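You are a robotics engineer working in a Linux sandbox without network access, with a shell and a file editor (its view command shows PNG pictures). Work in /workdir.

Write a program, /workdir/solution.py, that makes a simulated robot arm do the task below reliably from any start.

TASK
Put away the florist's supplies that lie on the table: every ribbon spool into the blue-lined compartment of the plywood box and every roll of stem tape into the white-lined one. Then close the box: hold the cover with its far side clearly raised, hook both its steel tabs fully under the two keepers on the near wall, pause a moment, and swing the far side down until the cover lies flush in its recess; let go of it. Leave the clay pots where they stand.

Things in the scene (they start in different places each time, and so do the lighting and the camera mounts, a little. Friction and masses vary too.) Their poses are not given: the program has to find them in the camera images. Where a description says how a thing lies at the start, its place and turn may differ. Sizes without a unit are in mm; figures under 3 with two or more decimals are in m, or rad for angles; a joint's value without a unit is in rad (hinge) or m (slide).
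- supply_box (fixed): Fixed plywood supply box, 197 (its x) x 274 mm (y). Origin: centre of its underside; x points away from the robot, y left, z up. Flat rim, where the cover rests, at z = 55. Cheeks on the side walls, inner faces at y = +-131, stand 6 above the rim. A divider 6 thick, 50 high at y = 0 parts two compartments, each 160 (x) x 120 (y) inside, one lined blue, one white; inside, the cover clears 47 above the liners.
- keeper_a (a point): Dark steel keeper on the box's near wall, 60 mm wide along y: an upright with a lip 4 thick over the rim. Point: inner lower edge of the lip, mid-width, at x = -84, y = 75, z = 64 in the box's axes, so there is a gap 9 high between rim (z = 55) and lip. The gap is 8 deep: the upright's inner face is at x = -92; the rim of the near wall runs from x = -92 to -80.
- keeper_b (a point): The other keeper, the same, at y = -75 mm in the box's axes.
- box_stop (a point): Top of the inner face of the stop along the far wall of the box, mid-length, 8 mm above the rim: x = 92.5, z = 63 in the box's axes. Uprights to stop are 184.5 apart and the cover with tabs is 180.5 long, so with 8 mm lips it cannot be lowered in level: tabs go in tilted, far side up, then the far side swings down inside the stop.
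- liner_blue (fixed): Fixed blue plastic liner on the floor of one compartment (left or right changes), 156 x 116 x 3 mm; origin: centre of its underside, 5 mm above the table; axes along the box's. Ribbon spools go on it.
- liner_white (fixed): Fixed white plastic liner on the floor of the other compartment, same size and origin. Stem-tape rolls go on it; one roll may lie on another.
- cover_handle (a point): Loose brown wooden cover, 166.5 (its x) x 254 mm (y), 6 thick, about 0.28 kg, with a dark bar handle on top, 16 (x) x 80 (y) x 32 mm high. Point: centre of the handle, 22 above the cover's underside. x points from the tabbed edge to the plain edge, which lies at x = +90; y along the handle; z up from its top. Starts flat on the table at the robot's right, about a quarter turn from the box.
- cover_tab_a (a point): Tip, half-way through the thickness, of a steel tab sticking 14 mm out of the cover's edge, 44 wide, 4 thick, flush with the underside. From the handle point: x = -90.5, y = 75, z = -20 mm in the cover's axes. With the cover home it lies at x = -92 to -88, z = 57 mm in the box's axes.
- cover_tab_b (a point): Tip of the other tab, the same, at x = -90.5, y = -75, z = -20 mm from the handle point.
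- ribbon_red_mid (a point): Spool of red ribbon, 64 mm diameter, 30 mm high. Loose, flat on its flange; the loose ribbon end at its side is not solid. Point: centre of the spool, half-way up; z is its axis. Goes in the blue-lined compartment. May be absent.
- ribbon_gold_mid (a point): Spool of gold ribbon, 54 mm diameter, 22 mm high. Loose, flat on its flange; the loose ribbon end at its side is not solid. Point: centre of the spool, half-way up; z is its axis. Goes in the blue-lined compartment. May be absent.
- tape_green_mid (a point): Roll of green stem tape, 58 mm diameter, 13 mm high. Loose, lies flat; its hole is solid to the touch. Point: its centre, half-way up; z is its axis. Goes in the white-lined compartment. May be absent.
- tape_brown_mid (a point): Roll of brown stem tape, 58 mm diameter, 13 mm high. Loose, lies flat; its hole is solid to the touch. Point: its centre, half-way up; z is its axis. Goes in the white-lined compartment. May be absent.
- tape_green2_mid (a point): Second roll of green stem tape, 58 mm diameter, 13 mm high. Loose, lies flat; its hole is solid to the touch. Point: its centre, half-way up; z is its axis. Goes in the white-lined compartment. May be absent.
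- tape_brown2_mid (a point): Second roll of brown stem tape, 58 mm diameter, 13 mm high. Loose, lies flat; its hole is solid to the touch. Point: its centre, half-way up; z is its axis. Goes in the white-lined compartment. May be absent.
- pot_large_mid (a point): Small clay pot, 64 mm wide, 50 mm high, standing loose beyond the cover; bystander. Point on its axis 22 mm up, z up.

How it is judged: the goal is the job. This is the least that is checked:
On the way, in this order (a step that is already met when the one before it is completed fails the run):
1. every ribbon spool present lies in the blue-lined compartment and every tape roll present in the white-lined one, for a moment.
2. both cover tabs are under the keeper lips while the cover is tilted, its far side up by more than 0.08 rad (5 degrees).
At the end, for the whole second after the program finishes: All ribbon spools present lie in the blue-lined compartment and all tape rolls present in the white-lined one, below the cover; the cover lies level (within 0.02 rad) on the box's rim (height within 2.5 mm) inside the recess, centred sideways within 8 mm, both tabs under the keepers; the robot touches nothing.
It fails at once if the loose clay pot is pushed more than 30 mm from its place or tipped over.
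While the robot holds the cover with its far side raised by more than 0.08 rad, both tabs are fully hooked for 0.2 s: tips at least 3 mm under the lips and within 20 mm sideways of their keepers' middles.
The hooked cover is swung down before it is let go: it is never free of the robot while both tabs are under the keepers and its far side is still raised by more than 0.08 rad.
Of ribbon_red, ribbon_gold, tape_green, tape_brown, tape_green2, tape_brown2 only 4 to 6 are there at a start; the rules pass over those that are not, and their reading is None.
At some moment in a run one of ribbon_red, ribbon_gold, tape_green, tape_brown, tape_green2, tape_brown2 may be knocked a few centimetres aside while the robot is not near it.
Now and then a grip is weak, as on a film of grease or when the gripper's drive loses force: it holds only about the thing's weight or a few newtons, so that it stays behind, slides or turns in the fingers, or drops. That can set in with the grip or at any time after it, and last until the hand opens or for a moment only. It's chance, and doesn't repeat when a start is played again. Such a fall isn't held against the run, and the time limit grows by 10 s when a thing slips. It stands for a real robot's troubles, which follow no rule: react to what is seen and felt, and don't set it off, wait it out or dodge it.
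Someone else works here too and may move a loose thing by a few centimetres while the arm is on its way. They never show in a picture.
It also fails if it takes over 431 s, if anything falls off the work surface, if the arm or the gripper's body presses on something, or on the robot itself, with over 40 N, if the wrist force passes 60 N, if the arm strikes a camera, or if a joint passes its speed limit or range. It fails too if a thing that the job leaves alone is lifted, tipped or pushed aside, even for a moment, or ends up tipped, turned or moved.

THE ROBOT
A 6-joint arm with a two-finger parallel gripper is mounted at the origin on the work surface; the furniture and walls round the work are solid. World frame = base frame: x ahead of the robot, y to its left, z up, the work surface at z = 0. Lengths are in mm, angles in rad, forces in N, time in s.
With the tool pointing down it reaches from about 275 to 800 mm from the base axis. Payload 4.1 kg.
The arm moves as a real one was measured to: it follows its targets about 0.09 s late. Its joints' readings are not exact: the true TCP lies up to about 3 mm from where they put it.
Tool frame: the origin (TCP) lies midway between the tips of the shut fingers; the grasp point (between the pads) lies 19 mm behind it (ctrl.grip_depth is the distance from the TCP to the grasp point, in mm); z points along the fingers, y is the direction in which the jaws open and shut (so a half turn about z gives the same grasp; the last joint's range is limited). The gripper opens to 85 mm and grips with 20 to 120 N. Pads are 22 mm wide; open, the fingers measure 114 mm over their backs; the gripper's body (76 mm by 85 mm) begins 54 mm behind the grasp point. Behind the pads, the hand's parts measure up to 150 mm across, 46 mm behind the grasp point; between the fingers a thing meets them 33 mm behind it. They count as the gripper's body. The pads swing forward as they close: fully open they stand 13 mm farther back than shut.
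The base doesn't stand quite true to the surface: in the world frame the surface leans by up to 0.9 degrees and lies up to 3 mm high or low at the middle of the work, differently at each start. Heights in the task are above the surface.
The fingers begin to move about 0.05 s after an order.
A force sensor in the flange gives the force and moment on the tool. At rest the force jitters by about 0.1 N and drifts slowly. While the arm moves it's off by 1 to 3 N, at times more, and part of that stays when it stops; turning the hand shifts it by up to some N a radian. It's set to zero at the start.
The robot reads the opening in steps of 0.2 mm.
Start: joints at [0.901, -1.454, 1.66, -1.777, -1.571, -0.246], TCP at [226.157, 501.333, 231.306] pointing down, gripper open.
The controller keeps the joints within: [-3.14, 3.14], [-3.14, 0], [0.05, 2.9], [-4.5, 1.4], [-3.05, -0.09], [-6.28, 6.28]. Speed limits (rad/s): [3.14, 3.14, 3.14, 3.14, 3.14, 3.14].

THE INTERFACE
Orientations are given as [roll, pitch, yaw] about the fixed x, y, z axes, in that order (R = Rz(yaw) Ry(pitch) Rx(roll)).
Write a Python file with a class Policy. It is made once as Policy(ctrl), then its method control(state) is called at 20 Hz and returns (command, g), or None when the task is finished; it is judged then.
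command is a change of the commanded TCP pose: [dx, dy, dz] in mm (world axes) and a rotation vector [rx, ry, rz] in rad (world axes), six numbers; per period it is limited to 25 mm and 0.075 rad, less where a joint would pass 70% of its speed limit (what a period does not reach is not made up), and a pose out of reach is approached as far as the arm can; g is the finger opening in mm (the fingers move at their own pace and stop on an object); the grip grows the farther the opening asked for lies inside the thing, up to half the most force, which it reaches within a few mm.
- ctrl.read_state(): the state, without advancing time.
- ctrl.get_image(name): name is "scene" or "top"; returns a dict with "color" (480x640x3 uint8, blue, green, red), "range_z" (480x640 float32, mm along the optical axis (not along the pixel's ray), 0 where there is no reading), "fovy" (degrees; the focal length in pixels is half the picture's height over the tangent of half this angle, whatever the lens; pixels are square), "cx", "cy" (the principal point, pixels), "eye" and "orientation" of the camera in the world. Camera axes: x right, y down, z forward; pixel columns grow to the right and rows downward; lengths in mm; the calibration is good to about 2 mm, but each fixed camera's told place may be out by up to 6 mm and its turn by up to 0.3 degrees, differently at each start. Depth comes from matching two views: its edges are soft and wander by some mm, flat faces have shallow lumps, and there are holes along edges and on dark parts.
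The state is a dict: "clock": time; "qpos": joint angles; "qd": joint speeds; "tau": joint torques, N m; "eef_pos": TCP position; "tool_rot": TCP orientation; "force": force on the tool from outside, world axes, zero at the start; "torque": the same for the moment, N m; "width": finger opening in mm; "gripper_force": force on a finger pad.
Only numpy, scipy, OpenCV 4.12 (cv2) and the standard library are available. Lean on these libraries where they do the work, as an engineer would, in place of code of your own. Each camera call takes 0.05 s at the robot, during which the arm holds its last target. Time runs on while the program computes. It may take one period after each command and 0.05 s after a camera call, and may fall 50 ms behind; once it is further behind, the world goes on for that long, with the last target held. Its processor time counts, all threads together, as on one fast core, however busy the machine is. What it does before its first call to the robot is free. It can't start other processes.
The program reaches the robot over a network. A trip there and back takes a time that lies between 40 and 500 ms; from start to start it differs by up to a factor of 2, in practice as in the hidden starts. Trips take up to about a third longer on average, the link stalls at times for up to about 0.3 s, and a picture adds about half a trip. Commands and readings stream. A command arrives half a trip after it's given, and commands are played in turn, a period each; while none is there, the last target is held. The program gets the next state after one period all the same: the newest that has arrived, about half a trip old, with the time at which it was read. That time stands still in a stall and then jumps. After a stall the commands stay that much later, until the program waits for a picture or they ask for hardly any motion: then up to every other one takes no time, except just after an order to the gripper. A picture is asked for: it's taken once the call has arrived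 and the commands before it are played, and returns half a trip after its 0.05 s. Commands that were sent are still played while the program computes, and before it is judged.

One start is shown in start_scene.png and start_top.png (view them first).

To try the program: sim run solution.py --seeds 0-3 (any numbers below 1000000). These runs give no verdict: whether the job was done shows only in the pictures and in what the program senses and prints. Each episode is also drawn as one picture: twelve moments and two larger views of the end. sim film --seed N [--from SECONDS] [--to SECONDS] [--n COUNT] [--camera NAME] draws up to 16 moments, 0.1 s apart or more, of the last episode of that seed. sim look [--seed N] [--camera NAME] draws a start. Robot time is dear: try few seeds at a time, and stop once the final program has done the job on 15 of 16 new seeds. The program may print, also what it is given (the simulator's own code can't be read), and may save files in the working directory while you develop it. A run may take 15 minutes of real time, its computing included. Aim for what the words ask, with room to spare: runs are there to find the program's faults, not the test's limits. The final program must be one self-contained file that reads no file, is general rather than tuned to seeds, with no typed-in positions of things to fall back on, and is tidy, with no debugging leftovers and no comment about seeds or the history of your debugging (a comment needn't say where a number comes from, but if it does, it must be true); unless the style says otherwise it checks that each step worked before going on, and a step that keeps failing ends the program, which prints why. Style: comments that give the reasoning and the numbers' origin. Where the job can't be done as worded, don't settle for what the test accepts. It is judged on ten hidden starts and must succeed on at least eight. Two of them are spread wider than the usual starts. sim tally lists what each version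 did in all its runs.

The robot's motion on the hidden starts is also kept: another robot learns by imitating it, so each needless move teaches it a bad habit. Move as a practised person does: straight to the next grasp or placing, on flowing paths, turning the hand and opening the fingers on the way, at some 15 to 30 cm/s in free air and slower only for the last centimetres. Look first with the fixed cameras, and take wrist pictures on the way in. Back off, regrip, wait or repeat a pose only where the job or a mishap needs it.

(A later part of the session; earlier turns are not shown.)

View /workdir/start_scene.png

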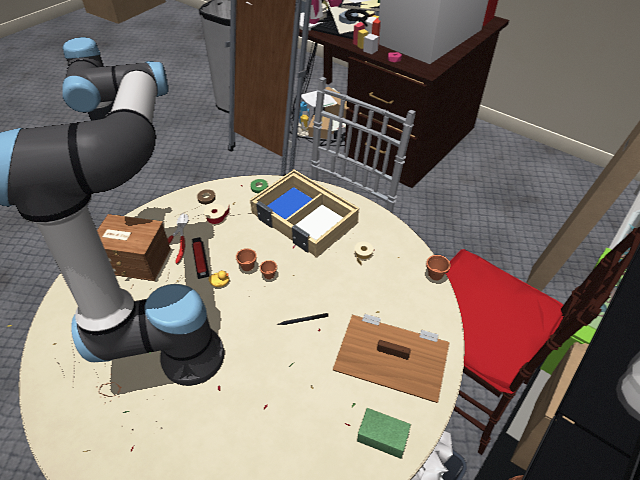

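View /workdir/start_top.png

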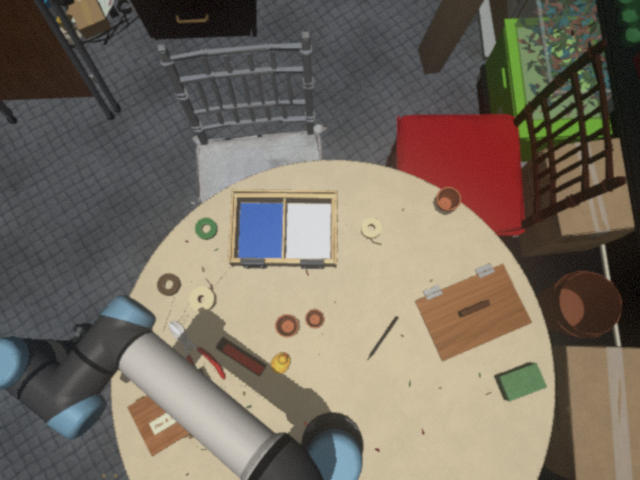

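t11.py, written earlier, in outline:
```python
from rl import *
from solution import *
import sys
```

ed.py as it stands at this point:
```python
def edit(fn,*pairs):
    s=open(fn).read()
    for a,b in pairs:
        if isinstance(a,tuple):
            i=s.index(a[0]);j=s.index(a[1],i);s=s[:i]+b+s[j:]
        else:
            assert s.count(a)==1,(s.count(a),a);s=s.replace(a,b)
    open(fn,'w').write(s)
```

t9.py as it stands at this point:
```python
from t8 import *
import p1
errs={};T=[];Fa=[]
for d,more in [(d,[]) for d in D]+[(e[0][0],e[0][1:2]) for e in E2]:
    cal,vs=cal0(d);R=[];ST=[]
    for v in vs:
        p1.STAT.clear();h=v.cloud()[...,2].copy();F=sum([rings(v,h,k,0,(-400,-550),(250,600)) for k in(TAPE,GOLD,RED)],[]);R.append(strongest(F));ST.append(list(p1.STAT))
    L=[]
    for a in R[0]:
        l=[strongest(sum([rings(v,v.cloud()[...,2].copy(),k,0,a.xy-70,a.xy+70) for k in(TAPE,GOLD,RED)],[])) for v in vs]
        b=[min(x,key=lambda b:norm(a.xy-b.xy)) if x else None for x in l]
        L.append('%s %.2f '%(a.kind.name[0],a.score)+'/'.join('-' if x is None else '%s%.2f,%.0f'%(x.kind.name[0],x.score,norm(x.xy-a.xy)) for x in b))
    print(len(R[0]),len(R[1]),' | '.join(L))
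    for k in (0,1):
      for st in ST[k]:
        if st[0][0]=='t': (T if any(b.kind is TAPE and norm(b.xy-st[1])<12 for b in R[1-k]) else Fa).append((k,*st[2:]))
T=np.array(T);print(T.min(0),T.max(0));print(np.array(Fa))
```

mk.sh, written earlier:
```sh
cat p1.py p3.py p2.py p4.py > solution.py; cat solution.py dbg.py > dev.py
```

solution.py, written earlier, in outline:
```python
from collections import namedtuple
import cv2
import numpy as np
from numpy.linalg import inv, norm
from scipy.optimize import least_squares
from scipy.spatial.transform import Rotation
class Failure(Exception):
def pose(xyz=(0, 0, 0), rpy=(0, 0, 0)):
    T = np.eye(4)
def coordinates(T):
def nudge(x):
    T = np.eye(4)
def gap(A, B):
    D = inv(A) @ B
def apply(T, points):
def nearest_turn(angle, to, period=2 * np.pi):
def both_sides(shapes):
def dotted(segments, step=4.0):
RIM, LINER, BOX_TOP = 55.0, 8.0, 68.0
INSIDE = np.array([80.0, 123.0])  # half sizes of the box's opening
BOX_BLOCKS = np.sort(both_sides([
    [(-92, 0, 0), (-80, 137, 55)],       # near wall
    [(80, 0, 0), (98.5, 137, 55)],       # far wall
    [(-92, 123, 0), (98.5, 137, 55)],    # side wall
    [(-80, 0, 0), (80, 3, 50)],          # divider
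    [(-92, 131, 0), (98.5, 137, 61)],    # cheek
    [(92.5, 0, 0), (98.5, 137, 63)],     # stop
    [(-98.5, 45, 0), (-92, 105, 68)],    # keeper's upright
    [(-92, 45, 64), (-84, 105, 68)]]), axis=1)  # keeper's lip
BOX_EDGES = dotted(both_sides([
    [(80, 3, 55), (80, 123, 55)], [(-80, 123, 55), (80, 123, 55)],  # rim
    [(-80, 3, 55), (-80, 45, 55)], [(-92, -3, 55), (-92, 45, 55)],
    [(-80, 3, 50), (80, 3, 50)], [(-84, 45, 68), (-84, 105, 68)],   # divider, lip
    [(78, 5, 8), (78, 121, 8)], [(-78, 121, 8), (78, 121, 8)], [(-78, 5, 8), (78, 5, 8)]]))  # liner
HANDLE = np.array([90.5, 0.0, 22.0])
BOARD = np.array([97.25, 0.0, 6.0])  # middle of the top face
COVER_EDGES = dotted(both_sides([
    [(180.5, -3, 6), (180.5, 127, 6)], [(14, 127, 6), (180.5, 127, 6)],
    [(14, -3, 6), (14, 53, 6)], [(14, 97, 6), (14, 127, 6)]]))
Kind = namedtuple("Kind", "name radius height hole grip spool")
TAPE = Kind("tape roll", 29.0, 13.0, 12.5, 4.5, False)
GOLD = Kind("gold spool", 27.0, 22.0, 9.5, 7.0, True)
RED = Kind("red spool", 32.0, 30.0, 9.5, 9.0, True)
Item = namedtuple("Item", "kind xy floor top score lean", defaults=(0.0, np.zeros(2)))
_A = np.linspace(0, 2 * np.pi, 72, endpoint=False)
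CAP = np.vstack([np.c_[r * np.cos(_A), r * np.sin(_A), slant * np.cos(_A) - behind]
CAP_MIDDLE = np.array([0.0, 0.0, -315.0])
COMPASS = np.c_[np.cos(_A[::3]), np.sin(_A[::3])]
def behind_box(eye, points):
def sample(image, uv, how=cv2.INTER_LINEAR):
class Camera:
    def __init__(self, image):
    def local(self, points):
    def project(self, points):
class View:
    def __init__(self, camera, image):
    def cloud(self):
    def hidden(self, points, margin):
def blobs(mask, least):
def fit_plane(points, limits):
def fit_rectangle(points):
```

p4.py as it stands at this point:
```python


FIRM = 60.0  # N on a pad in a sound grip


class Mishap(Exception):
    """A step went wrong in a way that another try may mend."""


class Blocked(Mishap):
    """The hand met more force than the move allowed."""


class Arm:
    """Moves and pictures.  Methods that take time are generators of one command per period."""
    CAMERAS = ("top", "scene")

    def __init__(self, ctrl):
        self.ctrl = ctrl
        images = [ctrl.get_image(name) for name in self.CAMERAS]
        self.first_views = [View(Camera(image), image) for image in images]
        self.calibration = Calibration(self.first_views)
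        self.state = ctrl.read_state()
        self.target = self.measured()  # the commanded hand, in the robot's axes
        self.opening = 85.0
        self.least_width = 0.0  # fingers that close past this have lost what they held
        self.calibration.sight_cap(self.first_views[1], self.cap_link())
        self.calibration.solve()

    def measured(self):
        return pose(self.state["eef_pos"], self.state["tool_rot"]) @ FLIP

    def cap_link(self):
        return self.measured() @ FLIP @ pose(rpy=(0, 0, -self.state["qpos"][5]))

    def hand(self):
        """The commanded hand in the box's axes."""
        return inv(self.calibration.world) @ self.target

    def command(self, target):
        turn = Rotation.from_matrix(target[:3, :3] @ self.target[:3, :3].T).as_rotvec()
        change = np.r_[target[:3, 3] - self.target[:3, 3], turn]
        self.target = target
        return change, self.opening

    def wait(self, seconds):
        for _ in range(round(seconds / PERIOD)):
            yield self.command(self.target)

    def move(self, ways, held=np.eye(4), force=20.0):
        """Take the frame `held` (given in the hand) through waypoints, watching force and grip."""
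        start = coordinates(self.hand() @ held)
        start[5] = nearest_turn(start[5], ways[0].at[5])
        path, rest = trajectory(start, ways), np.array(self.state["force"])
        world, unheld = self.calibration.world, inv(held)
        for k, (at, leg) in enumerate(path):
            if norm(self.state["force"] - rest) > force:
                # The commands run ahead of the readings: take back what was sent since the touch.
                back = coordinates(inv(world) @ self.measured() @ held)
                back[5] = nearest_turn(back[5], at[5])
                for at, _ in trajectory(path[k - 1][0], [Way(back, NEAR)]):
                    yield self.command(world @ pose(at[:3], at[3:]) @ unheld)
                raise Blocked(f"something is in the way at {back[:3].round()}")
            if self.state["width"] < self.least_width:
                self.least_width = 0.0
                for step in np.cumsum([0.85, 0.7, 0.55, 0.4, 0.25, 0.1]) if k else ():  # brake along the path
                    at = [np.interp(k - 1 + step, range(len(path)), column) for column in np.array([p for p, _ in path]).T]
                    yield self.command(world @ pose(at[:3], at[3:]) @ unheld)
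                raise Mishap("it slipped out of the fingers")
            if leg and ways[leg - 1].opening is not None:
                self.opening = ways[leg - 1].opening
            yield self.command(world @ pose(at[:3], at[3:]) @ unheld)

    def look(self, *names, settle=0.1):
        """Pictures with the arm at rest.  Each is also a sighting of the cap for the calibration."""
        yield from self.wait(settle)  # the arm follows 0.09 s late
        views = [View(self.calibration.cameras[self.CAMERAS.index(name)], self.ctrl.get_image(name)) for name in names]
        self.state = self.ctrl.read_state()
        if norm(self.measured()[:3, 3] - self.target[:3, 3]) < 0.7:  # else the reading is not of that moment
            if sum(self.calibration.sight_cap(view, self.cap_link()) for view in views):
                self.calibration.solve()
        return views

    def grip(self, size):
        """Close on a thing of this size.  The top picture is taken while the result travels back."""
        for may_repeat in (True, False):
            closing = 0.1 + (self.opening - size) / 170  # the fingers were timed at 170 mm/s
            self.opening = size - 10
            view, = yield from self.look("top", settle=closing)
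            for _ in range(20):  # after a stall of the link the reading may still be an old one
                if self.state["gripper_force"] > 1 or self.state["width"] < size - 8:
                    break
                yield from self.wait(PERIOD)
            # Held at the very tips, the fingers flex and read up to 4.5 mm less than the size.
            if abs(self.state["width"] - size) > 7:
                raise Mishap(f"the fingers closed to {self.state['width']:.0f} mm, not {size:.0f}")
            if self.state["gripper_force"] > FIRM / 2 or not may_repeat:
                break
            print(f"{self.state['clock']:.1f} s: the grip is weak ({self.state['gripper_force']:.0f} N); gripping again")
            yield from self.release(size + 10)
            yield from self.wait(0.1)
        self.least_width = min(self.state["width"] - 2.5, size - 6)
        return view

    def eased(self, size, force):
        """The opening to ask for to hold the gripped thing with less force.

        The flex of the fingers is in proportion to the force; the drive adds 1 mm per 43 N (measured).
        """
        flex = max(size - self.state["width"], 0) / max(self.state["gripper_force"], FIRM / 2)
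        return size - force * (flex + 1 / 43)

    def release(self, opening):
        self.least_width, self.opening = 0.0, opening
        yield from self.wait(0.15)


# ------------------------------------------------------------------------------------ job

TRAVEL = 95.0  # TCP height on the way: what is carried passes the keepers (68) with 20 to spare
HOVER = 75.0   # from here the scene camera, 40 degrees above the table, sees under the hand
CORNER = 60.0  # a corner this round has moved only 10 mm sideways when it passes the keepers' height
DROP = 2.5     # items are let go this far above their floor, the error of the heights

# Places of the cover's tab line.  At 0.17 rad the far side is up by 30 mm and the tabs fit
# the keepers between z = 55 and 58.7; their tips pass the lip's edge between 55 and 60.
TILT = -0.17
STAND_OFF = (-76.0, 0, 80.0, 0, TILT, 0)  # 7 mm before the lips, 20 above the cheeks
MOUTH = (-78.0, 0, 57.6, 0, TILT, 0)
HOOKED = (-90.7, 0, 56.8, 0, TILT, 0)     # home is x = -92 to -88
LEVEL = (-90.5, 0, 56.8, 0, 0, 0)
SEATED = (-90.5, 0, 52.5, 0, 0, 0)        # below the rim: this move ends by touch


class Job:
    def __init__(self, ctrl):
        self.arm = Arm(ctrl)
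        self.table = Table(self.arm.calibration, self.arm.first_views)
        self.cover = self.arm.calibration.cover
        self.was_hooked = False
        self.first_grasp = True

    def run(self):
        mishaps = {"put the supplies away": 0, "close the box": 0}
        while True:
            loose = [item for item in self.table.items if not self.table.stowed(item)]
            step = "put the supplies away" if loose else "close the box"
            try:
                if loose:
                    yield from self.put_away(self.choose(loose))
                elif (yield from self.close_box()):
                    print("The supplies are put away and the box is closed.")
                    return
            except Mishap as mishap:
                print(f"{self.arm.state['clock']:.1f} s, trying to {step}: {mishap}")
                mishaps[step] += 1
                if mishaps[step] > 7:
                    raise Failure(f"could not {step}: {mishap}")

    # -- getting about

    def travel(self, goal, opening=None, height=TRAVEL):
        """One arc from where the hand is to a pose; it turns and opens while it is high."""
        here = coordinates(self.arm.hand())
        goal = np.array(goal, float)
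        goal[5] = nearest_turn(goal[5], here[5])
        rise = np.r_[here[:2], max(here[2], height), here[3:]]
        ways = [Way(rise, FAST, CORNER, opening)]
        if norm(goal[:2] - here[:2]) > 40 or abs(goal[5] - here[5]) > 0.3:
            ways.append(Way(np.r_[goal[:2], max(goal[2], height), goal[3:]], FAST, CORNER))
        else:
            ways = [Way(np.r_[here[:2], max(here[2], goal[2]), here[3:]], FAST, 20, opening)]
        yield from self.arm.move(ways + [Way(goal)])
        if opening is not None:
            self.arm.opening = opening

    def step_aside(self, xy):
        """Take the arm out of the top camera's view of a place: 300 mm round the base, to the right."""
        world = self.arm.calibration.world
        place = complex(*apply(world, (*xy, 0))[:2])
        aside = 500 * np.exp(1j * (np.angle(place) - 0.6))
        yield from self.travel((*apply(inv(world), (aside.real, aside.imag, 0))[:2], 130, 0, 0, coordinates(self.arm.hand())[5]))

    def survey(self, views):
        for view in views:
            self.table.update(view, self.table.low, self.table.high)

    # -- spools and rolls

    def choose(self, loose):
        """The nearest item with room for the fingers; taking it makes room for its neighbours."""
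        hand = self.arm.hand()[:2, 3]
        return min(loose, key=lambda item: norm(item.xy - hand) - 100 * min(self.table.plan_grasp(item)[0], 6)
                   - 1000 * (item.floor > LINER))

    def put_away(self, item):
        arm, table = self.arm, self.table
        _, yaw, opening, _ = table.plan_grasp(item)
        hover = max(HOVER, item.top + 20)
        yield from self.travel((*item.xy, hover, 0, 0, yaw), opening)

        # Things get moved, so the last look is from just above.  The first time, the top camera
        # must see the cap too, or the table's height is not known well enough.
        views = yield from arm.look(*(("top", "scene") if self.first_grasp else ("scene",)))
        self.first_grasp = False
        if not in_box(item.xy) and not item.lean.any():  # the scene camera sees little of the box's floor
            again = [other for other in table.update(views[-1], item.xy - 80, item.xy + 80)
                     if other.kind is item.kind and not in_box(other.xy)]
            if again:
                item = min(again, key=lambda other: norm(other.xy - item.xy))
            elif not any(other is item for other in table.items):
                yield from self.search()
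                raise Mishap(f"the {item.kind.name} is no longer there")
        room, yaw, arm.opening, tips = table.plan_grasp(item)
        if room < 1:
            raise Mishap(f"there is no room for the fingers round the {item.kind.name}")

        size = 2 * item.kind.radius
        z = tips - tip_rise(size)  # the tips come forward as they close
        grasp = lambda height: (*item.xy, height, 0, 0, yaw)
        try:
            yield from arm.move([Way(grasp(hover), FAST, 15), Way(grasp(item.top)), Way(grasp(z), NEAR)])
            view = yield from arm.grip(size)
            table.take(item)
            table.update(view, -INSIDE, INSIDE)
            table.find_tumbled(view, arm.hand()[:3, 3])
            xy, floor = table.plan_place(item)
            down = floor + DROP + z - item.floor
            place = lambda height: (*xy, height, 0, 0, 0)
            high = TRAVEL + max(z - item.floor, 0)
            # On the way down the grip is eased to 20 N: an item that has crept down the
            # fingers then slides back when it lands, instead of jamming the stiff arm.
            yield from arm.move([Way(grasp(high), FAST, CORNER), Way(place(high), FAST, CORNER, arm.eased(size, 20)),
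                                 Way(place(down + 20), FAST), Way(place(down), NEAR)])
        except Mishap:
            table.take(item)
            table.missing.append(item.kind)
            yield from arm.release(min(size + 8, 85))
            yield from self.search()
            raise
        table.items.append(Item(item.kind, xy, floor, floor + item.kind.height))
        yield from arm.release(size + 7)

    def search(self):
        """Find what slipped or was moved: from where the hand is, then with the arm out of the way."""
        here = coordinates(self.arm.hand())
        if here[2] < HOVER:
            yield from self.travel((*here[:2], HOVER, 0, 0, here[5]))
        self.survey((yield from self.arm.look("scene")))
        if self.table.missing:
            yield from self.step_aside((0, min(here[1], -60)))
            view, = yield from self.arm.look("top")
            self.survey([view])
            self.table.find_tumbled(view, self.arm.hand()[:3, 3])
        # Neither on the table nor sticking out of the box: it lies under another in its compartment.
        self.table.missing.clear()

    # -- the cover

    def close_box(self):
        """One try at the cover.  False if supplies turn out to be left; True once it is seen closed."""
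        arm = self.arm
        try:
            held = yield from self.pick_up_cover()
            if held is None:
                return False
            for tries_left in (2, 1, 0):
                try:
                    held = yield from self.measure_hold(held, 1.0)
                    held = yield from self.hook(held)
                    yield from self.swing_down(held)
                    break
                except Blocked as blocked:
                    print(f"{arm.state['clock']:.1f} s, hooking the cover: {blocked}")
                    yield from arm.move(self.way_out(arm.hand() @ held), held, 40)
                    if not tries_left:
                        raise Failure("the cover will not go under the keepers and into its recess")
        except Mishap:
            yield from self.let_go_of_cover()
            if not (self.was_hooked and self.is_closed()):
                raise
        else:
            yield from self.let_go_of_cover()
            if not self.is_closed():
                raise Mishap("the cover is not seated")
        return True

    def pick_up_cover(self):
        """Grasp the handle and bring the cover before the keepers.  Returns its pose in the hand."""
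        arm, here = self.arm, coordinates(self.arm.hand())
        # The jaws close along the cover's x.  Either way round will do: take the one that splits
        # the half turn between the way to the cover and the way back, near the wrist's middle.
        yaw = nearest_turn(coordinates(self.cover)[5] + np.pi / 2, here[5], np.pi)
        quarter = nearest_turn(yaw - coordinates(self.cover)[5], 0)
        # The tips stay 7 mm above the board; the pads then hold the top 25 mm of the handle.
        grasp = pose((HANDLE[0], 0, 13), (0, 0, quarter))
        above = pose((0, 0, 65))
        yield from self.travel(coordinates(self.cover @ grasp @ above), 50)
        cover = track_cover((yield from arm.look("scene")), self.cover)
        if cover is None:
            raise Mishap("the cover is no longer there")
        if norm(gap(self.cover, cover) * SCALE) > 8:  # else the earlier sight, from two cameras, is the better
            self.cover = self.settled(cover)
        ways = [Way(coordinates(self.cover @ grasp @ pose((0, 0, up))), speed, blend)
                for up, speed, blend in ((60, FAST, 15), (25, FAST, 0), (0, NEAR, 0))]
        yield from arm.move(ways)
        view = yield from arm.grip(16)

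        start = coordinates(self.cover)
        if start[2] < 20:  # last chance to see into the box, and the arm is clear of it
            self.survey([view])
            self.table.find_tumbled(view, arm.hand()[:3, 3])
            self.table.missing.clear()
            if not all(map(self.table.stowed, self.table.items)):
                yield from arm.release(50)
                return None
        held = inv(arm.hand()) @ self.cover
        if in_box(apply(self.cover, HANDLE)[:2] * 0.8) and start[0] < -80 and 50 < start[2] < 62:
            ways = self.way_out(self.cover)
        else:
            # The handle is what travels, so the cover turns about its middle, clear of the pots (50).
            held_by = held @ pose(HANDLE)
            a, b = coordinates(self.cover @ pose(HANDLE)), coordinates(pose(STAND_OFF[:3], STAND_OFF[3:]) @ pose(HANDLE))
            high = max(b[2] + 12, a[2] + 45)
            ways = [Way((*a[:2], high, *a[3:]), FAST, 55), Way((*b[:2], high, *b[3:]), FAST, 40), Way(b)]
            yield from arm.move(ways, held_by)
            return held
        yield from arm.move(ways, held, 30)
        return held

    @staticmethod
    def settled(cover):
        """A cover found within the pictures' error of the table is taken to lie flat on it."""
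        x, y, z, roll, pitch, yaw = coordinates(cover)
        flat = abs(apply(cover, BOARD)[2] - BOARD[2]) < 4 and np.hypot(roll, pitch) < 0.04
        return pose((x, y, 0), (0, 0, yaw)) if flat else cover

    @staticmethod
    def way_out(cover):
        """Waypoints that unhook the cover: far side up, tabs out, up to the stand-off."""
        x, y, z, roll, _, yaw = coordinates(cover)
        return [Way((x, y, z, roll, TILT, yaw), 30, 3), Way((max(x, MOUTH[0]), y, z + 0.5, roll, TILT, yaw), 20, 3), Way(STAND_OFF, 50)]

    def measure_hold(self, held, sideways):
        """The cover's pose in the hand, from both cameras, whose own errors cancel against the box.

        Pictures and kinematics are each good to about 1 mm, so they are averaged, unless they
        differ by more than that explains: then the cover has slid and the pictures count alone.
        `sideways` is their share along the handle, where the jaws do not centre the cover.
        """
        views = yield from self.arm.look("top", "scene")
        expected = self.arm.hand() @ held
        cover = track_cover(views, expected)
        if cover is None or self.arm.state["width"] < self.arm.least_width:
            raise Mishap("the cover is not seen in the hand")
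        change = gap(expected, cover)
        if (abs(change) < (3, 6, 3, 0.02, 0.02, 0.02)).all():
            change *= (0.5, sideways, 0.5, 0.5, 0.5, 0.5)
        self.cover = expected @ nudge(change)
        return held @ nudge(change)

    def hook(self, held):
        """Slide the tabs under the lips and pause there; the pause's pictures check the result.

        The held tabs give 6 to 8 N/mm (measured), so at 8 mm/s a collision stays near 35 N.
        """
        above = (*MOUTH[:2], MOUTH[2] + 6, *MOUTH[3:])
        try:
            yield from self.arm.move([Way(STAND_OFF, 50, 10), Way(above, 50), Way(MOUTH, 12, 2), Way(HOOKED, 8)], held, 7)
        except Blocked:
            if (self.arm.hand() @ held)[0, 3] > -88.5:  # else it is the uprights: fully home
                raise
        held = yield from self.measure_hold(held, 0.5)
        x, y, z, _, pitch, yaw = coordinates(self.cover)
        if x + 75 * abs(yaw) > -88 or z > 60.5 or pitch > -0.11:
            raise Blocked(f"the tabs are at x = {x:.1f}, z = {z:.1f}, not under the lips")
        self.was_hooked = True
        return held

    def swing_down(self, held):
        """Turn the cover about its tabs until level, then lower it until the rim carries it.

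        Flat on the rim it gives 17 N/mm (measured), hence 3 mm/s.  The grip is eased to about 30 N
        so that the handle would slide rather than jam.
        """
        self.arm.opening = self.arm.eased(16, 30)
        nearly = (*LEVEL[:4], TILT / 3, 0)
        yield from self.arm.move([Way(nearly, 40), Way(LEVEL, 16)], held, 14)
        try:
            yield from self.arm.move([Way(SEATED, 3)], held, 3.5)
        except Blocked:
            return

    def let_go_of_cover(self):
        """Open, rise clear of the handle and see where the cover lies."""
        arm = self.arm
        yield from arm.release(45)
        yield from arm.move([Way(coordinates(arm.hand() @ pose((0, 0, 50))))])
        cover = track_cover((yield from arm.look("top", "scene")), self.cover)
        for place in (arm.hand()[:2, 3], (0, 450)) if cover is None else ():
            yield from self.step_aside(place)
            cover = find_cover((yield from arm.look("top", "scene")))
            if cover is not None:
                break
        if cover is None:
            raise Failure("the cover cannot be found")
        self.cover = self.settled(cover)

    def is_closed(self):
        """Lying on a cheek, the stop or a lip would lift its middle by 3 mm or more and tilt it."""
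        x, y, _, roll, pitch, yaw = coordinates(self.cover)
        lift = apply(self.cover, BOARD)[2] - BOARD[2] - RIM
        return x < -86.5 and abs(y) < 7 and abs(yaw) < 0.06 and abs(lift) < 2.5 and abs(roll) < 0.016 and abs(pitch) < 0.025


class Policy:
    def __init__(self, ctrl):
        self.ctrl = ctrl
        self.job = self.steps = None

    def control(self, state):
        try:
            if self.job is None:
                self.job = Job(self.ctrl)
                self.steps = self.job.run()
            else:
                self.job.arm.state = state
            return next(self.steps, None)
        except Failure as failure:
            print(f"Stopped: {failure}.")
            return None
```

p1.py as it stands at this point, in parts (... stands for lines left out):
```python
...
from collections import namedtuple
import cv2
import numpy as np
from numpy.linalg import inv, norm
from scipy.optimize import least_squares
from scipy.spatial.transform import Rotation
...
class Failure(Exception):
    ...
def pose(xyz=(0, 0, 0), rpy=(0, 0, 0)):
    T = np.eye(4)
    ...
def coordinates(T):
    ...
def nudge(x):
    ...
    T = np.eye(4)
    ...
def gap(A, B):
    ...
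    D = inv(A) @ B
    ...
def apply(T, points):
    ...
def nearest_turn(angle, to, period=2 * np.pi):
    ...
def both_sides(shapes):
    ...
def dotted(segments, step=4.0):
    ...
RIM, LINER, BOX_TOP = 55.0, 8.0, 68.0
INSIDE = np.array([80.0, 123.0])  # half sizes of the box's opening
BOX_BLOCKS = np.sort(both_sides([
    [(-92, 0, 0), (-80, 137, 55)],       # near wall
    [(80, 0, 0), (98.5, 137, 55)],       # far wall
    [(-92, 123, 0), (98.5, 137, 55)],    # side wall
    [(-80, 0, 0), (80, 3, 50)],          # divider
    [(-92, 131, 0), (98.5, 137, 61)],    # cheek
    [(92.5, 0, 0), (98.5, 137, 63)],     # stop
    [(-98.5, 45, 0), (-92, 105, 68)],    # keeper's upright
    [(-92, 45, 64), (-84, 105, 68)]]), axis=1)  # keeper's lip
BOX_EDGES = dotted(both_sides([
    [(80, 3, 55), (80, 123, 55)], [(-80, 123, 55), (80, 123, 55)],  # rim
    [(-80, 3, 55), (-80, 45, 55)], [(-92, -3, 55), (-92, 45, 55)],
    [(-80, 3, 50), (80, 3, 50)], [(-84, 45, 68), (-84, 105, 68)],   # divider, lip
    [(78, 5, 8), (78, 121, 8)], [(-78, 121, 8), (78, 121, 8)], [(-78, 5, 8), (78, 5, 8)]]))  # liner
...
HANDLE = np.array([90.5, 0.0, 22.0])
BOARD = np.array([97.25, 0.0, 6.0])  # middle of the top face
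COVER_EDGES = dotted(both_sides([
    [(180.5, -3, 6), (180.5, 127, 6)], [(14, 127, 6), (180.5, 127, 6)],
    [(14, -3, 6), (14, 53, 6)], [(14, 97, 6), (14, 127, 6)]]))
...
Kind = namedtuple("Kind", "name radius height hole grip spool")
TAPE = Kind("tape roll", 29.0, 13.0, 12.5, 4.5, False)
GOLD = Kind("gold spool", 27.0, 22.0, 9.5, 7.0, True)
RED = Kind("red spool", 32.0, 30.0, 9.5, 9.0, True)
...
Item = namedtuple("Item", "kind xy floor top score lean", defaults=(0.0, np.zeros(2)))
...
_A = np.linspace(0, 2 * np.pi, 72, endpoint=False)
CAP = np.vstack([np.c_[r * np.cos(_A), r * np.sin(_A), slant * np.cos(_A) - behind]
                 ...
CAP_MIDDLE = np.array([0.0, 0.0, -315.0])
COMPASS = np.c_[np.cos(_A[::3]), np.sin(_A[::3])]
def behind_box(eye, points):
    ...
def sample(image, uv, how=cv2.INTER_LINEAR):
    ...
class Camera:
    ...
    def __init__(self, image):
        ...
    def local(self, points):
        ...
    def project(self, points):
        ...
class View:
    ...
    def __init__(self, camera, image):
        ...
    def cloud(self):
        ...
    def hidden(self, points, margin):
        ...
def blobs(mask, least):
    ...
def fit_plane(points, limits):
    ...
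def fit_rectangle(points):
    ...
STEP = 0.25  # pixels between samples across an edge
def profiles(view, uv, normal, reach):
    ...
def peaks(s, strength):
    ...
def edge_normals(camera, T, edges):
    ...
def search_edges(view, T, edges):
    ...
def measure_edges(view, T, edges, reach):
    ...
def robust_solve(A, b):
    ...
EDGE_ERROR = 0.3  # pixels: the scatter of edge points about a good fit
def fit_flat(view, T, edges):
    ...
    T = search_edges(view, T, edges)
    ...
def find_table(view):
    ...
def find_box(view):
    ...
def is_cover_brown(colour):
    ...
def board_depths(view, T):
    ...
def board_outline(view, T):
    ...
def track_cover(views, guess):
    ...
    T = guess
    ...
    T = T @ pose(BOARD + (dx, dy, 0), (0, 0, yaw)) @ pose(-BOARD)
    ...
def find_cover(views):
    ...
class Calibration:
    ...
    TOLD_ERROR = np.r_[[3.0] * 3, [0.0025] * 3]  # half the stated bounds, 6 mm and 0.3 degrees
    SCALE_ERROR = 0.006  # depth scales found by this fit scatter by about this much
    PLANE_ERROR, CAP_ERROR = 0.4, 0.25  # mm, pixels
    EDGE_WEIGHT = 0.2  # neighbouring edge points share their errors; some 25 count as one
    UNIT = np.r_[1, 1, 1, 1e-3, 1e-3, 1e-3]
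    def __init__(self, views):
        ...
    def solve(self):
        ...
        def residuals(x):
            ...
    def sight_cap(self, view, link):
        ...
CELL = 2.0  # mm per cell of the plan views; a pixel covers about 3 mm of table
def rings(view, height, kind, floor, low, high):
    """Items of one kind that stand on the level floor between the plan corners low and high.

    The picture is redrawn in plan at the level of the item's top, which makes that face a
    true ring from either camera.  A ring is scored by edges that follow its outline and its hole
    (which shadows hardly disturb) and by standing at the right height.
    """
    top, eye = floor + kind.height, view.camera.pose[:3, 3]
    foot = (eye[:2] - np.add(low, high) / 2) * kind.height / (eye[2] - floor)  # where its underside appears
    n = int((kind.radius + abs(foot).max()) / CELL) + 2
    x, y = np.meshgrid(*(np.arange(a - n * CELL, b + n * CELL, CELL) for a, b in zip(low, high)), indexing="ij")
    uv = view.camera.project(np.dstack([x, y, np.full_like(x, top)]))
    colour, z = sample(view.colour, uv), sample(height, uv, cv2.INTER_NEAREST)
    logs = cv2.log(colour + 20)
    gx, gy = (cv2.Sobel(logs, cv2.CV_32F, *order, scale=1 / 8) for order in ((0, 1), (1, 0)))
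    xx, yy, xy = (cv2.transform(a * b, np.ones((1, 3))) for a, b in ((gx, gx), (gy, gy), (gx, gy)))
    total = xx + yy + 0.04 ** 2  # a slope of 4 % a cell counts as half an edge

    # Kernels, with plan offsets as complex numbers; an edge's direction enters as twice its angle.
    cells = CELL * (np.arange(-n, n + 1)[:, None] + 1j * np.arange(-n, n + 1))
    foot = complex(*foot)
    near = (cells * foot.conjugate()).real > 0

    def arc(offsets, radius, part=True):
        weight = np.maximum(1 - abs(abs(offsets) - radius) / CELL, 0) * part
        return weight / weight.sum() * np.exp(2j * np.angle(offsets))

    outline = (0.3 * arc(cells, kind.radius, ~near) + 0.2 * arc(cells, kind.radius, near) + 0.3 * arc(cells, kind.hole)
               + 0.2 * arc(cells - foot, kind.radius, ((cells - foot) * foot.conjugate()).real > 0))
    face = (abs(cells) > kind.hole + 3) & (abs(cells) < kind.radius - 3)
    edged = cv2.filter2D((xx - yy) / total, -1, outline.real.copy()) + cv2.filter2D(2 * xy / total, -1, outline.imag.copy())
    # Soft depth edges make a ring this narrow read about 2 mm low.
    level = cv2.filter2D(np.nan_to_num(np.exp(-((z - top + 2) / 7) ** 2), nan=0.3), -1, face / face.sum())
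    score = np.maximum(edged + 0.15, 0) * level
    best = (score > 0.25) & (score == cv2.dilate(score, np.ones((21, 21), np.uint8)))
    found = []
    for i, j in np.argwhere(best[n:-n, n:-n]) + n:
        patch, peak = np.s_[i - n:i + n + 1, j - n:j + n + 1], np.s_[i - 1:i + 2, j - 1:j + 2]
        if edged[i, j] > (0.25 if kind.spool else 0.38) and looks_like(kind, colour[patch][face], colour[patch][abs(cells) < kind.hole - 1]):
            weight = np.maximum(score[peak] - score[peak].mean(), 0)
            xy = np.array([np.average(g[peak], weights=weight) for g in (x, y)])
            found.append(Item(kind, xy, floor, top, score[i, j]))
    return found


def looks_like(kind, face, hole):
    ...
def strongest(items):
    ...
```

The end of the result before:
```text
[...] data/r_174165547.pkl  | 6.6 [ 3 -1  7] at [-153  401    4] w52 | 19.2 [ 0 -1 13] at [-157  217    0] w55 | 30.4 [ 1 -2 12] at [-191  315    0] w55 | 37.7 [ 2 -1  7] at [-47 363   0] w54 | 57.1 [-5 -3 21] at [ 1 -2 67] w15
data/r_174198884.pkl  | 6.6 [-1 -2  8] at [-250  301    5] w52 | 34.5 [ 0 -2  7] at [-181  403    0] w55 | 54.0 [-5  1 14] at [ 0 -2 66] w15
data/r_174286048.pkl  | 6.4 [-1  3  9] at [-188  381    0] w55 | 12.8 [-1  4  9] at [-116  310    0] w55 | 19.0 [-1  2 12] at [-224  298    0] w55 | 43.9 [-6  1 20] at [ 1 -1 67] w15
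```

```bash
cd /workdir; cat > t14.py <<'E'
from t11 import *
import solution as S
cal,V,L=replay('data/r_174165547.pkl')
T=[x for x in L if x[0]=='tick']
for k in range(1,len(T)-14):
    if T[k][3]-T[k-1][3]>4 and T[k][1]['gripper_force']>1: print('%.1f'%T[k][1]['clock'],'g %.1f'%T[k-1][3],[(round(x[1]['width'],1),round(x[1]['gripper_force'])) for x in T[k-3:k+10:3]])
tiles=[]
for t,n,v in V:
    if n=='scene' and 3<t<44:
        h=apply(inv(cal.world),[x for x in T if x[1]['clock']>=t-.1][0][1]['eef_pos'])
        c=v.camera.project(np.r_[h[:2],30.]).round();tiles.append(cv2.resize(cv2.getRectSubPix(v.colour,(75,75),tuple(c)),None,fx=5,fy=5,interpolation=cv2.INTER_CUBIC))
        print(t,[(i.xy.round(),round(i.score,2)) for i in rings(v,v.cloud()[...,2].copy(),TAPE,0,h[:2]-30,h[:2]+30)])
cv2.imwrite('a.png',np.vstack([np.hstack(tiles[:4]),np.hstack(tiles[4:8])]).clip(0,255).astype(np.uint8))
E
python3 t14.py
```

View /workdir/a.png

```text
8.2 g 44.0 [(51.7, 62), (51.7, 62), (51.7, 62), (51.7, 62), (52.7, 28)]
8.8 g 52.8 [(52.7, 28), (52.9, 25), (52.9, 25), (52.9, 25), (56.4, 0)]
14.0 g 48.0 [(54.4, 63), (54.4, 63), (54.4, 63), (54.4, 63), (56.4, 15)]
14.7 g 56.4 [(56.4, 15), (56.4, 15), (56.4, 15), (56.4, 15), (63.4, 0)]
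20.4 g 48.0 [(54.4, 63), (54.4, 63), (54.4, 63), (54.4, 63), (56.4, 13)]
21.0 g 56.4 [(56.4, 13), (56.4, 13), (56.4, 13), (56.4, 13), (64.4, 0)]
32.3 g 48.0 [(54.4, 63), (54.4, 63), (54.4, 63), (54.4, 63), (56.4, 13)]
32.9 g 56.4 [(55.9, 19), (56.4, 12), (56.4, 12), (56.4, 12), (63.4, 0)]
39.5 g 48.0 [(54.2, 63), (54.2, 63), (54.2, 63), (54.2, 63), (55.9, 16)]
40.1 g 56.4 [(55.9, 16), (56.4, 9), (56.4, 9), (56.4, 9), (58.8, 0)]
52.5 g 6.0 [(15.0, 60), (15.0, 60), (15.0, 60), (15.0, 60), (15.0, 54)]
56.8 g 14.8 [(15.0, 55), (15.0, 56), (15.0, 56), (15.0, 57), (15.0, 55)]
4.6583 []
10.9083 [(array([ 50., 248.]), np.float32(0.7))]
17.35 [(array([-157.,  218.]), np.float32(0.73))]
23.9417 [(array([-191.,  319.]), np.float32(0.72))]
27.1583 []
28.7667 [(array([-192.,  315.]), np.float32(0.74))]
35.8917 [(array([-48., 364.]), np.float32(0.69))]
43.125 []
```

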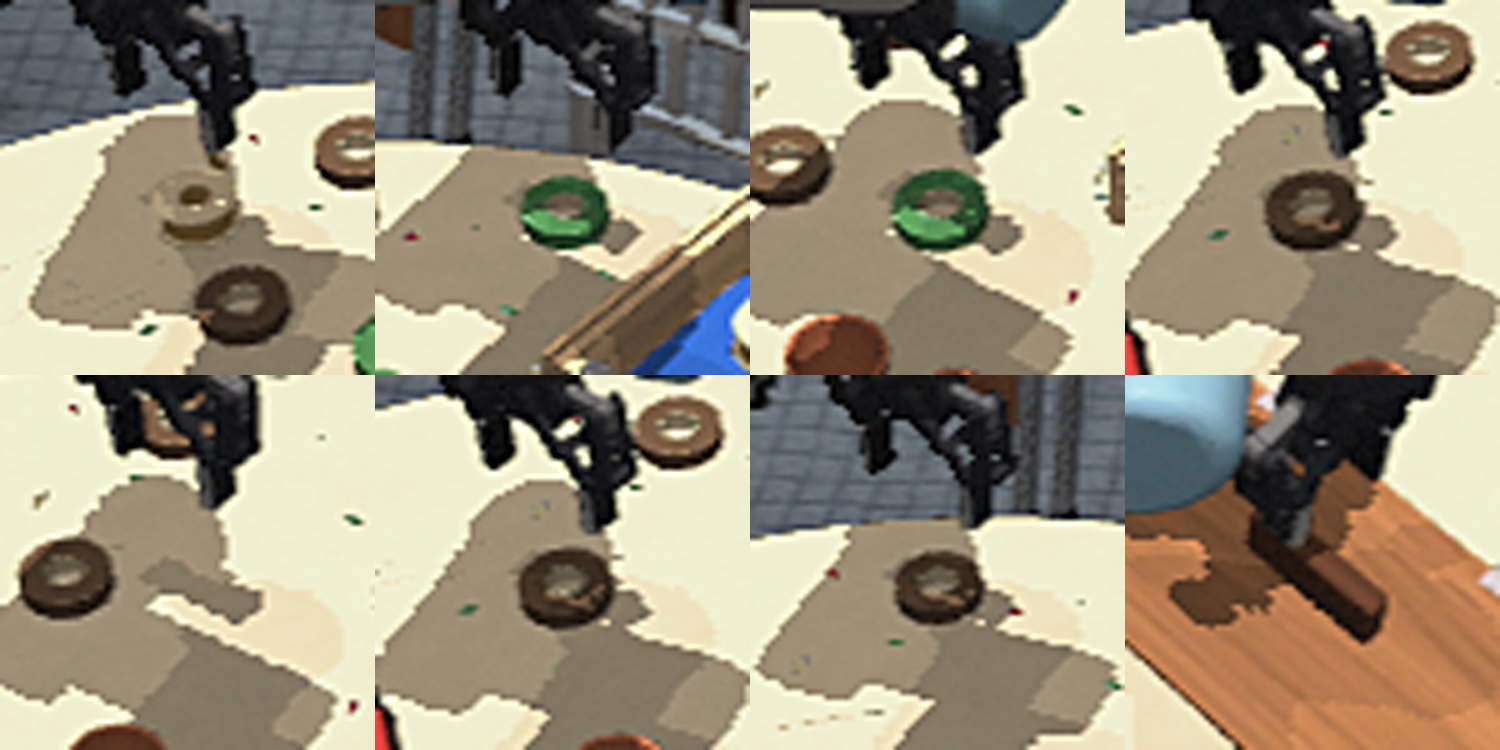

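```bash
cd /workdir; python3 - <<'E'
from ed import edit
edit('p4.py',
(("    def eased(","    def release"),'''    def eased(self, size):
        """The opening that gives back about half of the fingers' flex, leaving 20 to 30 N (measured)."""
        return size - max(0.55 * (size - self.state["width"]), 0.55)

'''),
(("            high = TRAVEL + max","        except Mishap"),'''            high = TRAVEL + max(z - item.floor, 0)
            # For the last 20 mm the grip is eased: an item that has crept down the fingers then
            # slides back when it lands, instead of jamming the stiff arm.
            yield from arm.move([Way(grasp(high), FAST, self.corner(item.xy, item.kind)),
                                 Way(place(high), FAST, self.corner(xy, item.kind)),
                                 Way(place(down + 20), FAST, 0, arm.eased(size)), Way(place(down), NEAR)])
'''),
("    def search(self):",'''    @staticmethod
    def corner(xy, kind):
        """The roundest corner above a place that keeps the item off the box.

        At a depth d below the path's top, a corner of radius r has strayed (sqrt r - sqrt d)^2.
        """
        free = max(norm(Table.WALLS[:, :2] - xy, axis=1).min() - kind.radius - 4, 0)
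        return min((np.sqrt(TRAVEL - BOX_TOP) + np.sqrt(free)) ** 2, CORNER)

    def search(self):'''),
("CORNER = 60.0  # a corner this round has moved only 10 mm sideways when it passes the keepers' height","CORNER = 60.0  # radius of the arcs between rising, crossing and sinking"),
("        self.arm.opening = self.arm.eased(16, 30)\n",""),("Way(nearly, 40)","Way(nearly, 40, 0, self.arm.eased(16))"),
("52.5, 0, 0, 0)","53.2, 0, 0, 0)"),("LEVEL = (-90.5, 0, 56.8","LEVEL = (-90.5, 0, 56.5"),
)
edit('p1.py',("(score > 0.25)","(score > 0.2)"),("(0.25 if kind.spool","(0.18 if kind.spool"))
E
cat > stress.py <<'E'


_P2=Policy
class Policy(_P2):
    def __init__(s,c):
        super().__init__(c);s.rng=np.random.default_rng(time.time_ns());s.left=0;s.plan=None;s.n_item=0;s.n_cov=0
    def control(s,st):
        r=super().control(st)
        if r is None:return r
        a=s.job.arm;h=a.hand()[:3,3]
        if a.least_width==0: s.plan=None
        elif s.plan is None:
            s.t=0
            if a.least_width>20: s.plan=('y',s.rng.uniform(-10,175)) if MODE=='item' and s.n_item<3 else 'no'
            else: s.plan=('t',s.rng.integers(*COV)) if MODE=='cover' and s.n_cov<1 else 'no'
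        else:
            s.t+=1
            if s.plan!='no' and ((s.plan[0]=='y' and h[2]>70 and abs(h[1])<s.plan[1]) or (s.plan[0]=='t' and s.t>s.plan[1])):
                s.n_item+=s.plan[0]=='y';s.n_cov+=s.plan[0]=='t';s.left=6;s.w=st['width']+8;s.plan='no';print('  DROP %.1f'%st['clock'],h)
        if s.left: s.left-=1;return r[0],s.w
        return r
E
cat >> mk.sh <<'E'
(cat dev.py; echo "MODE='item'"; cat stress.py) > st_item.py; (cat dev.py; echo "MODE='cover';COV=(15,130)"; cat stress.py) > st_cover.py
E
sh mk.sh; python3 t9.py | cut -c1-8 | head -14 | tr '\n' ' '; sim run st_item.py --seeds 30-33
```

```text
seed 30: stopped at 63.48 s: the force at the wrist passed 60 N (63.48 s, 1.94 s of it while the program computed)
  peaks (forces smoothed over 0.04 s; joint_speed as a share of its limit): {'wrist_N': 60.78, 'joint_speed': 0.39}
  printed:
    data/r_343504094.pkl
     cover 0.0 2 [-103.8 -339.2   -2.3   -0.8  -10.3 2835.6] -> [-103.8 -339.5   -1.7   -0.8   -5.5 2837.6]
     upd 0.0 + t(119,198,0|0.85) t(-128,367,0|0.85) t(-45,344,0|0.67) r(-115,251,0|0.58) g(45,288,0|0.45) -  []
     upd 0.0 + t(-124,366,0|0.72) - t(-128,367,0|0.85) []
      DROP 8.0 [-12.44  68.13  95.  ]
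      unseen tape roll [120.42 197.86]
      unseen gold spool [ 45.51 289.25]
     upd 10.6 + t(-8,53,8|0.78) -  []
    10.6 s, trying to put the supplies away: it slipped out of the fingers
      unseen tape roll [120.42 197.86]
     upd 16.7 + t(-9,54,8|0.79) -  []
    16.7 s, trying to put the supplies away: it slipped out of the fingers
      DROP 22.4 [ 5.67 17.02 95.  ]
      unseen tape roll [120.42 197.86]
      unseen gold spool [ 44.09 289.8 ]
     upd 24.8 + t(14,71,8|0.78) -  []
    24.8 s, trying to put the supplies away: it slipped out of the fingers
      DROP 29.4 [106.18 150.39  94.73]
      unseen gold spool [ 44.09 289.8 ]
      unseen gold spool [ 44.09 289.8 ]
     upd 34.3 + t(160,180,0|0.81) -  []
    34.3 s, trying to put the supplies away: it slipped out of the fingers
     upd 43.3 + t(165,179,0|0.33) - t(160,180,0|0.81) []
     upd 57.7 + r(16,74,8|0.28) r(-51,64,8|0.24) - t(13,72,8|0.86) r(13,72,21|0.00) g(-50,63,8|0.00) ['tape roll', 'gold spool']
seed 31: ran (45.85 s, 1.27 s of it while the program computed)
  peaks (forces smoothed over 0.04 s; joint_speed as a share of its limit): {'wrist_N': 30.21, 'joint_speed': 0.4}; upsets: ['ribbon_red was moved 18 mm at 2.4 s', 'tape_brown2 knocked at 36.8 s']
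  printed:
    data/r_343573583.pkl
     cover 0.0 2 [ -87.7 -418.1   -0.1    4.8    5.2 3135.4] -> [ -87.6 -416.6    0.4    4.9    2.5 3136. ]
     upd 0.0 + t(-171,167,0|0.88) t(-70,221,0|0.80) t(28,275,0|0.77) r(-78,322,0|0.54) g(123,-217,0|0.46) -  []
     upd 0.0 + t(-164,382,0|0.64) -  []
     upd 11.3 + t(33,62,8|0.85) - t(37,63,8|0.00) []
      DROP 12.0 [-53.65 142.88  95.  ]
      touch 14.1 20.0 [-36.46  63.12  10.89   0.13  -1.88   0.18]
    14.1 s, trying to put the supplies away: something is in the way at [-36.  63.  11.]
     upd 17.3 + t(-46,66,8|0.82) -  []
      DROP 23.8 [32.71 74.73 80.43]
     upd 26.7 + r(-79,337,0|0.45) - r(-78,321,0|0.38) []
     upd 28.2 + t(37,76,8|0.70) t(7,33,8|0.49) - t(33,61,8|0.61) t(33,61,21|0.00) []
      DROP 29.4 [-21.55 139.49  97.61]
     upd 33.8 + t(43,73,8|0.35) t(-53,35,21|0.39) - t(-49,62,21|0.70) t(37,76,8|0.70) ['red spool']
    33.8 s, trying to put the supplies away: it slipped out of the fingers
     upd 37.2 + t(49,74,8|0.44) - t(43,73,8|0.35) []
    41.4 s, trying to put the supplies away: there is no room for the fingers round the red spool
    42.0 s, trying to put the supplies away: there is no room for the fingers round the red spool
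    42.6 s, trying to put the supplies away: there is no room for the fingers round the red spool
    43.2 s, trying to put the supplies away: there is no room for the fingers round the red spool
    43.9 s, trying to put the supplies away: there is no room for the fingers round the red spool
    44.5 s, trying to put the supplies away: there is no room for the fingers round the red spool
    Stopped: could not put the supplies away: there is no room for the fingers round the red spool.
seed 32: stopped at 29.46 s: the force at the wrist passed 60 N (29.46 s, 1.05 s of it while the program computed)
  peaks (forces smoothed over 0.04 s; joint_speed as a share of its limit): {'wrist_N': 68.49, 'joint_speed': 0.22}; upsets: ['tape_brown2 knocked at 24.5 s']
  printed:
    data/r_343503797.pkl
     cover 0.0 2 [  19.4 -337.7    0.1   12.     4.7 3069.1] -> [  18.9 -337.9   -0.5    8.    -1.5 3062.9]
     upd 0.0 + t(-103,286,0|0.90) t(27,236,0|0.83) t(105,-216,0|0.80) g(-8,321,0|0.39) -  []
      DROP 20.0 [32.33 71.69 95.  ]
     upd 22.5 + t(31,49,8|0.53) -  []
    22.5 s, trying to put the supplies away: it slipped out of the fingers
     upd 26.9 + t(-9,60,8|0.85) - t(31,49,8|0.53) []
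      DROP 28.1 [ 36.9  118.66  97.84]
seed 33: ran (72.4 s, 3.5 s of it while the program computed)
  peaks (forces smoothed over 0.04 s; joint_speed as a share of its limit): {'wrist_N': 13.82, 'joint_speed': 0.36}; upsets: ['ribbon_red was moved 18 mm at 2.4 s', 'ribbon_red knocked at 58.9 s']
  printed:
    data/r_343593734.pkl
     cover 0.0 2 [-311.3 -313.5   -1.1   -0.2   -2.7   82.5] -> [-311.5 -313.5   -0.6   -2.1    3.9   81.5]
     upd 0.0 + t(-226,369,0|0.91) t(57,239,0|0.83) t(-8,330,0|0.80) r(-167,451,0|0.56) g(-114,221,0|0.56) -  []
     upd 3.9 + r(-150,453,0|0.34) - r(-167,450,0|0.52) []
      DROP 8.0 [-20.13  94.99  97.61]
      unseen tape roll [ 57.35 238.82]
     upd 10.3 + r(-9,86,8|0.65) -  []
    10.3 s, trying to put the supplies away: it slipped out of the fingers
      DROP 14.8 [-9.4  85.2  72.28]
     upd 16.6 + r(-1,84,8|0.71) -  []
    16.6 s, trying to put the supplies away: it slipped out of the fingers
      DROP 20.4 [-0.6  82.24 71.61]
     upd 22.1 + r(2,83,8|0.76) -  []
    22.1 s, trying to put the supplies away: it slipped out of the fingers
     upd 50.0 + r(-39,-62,8|0.21) - g(-37,-63,8|0.00) ['gold spool']
     upd 55.3 + g(-37,-63,8|0.49) - r(-39,-62,8|0.21) ['red spool']
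    58.1 s, trying to put the supplies away: the fingers closed to 44 mm, not 54
     upd 61.8 + r(11,-48,8|0.81) - g(-37,-63,8|0.49) r(37,-64,8|0.78) ['gold spool', 'red spool']
    61.8 s, trying to put the supplies away: the fingers closed to 54 mm, not 64
     upd 63.8 + g(-52,-62,8|0.24) - g(-44,-63,8|0.00) ['red spool']
    65.2 s, trying to put the supplies away: the fingers closed to 54 mm, not 64
    68.1 s, trying to put the supplies away: the fingers closed to 54 mm, not 64
     upd 70.8 + r(-56,-62,8|0.20) - g(-52,-63,8|0.22) ['gold spool']
    70.8 s, trying to put the supplies away: the fingers closed to 54 mm, not 64
    Stopped: could not put the supplies away: the fingers closed to 54 mm, not 64.
seed 30 drawn, picture: /workdir/pics/film_35_30.png
seed 31 drawn, picture: /workdir/pics/film_35_31.png
seed 32 drawn, picture: /workdir/pics/film_35_32.png
seed 33 drawn, picture: /workdir/pics/film_35_33.png
4 run
Traceback (most recent call last):
  File "/workdir/t9.py", line 7, in <module>
    p1.STAT.clear();h=v.cloud()[...,2].copy();F=sum([rings(v,h,k,0,(-400,-550),(250,600)) for k in(TAPE,GOLD,RED)],[]);R.append(strongest(F));ST.append(list(p1.STAT))
    ^^^^^^^
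AttributeError: module 'p1' has no attribute 'STAT'
```

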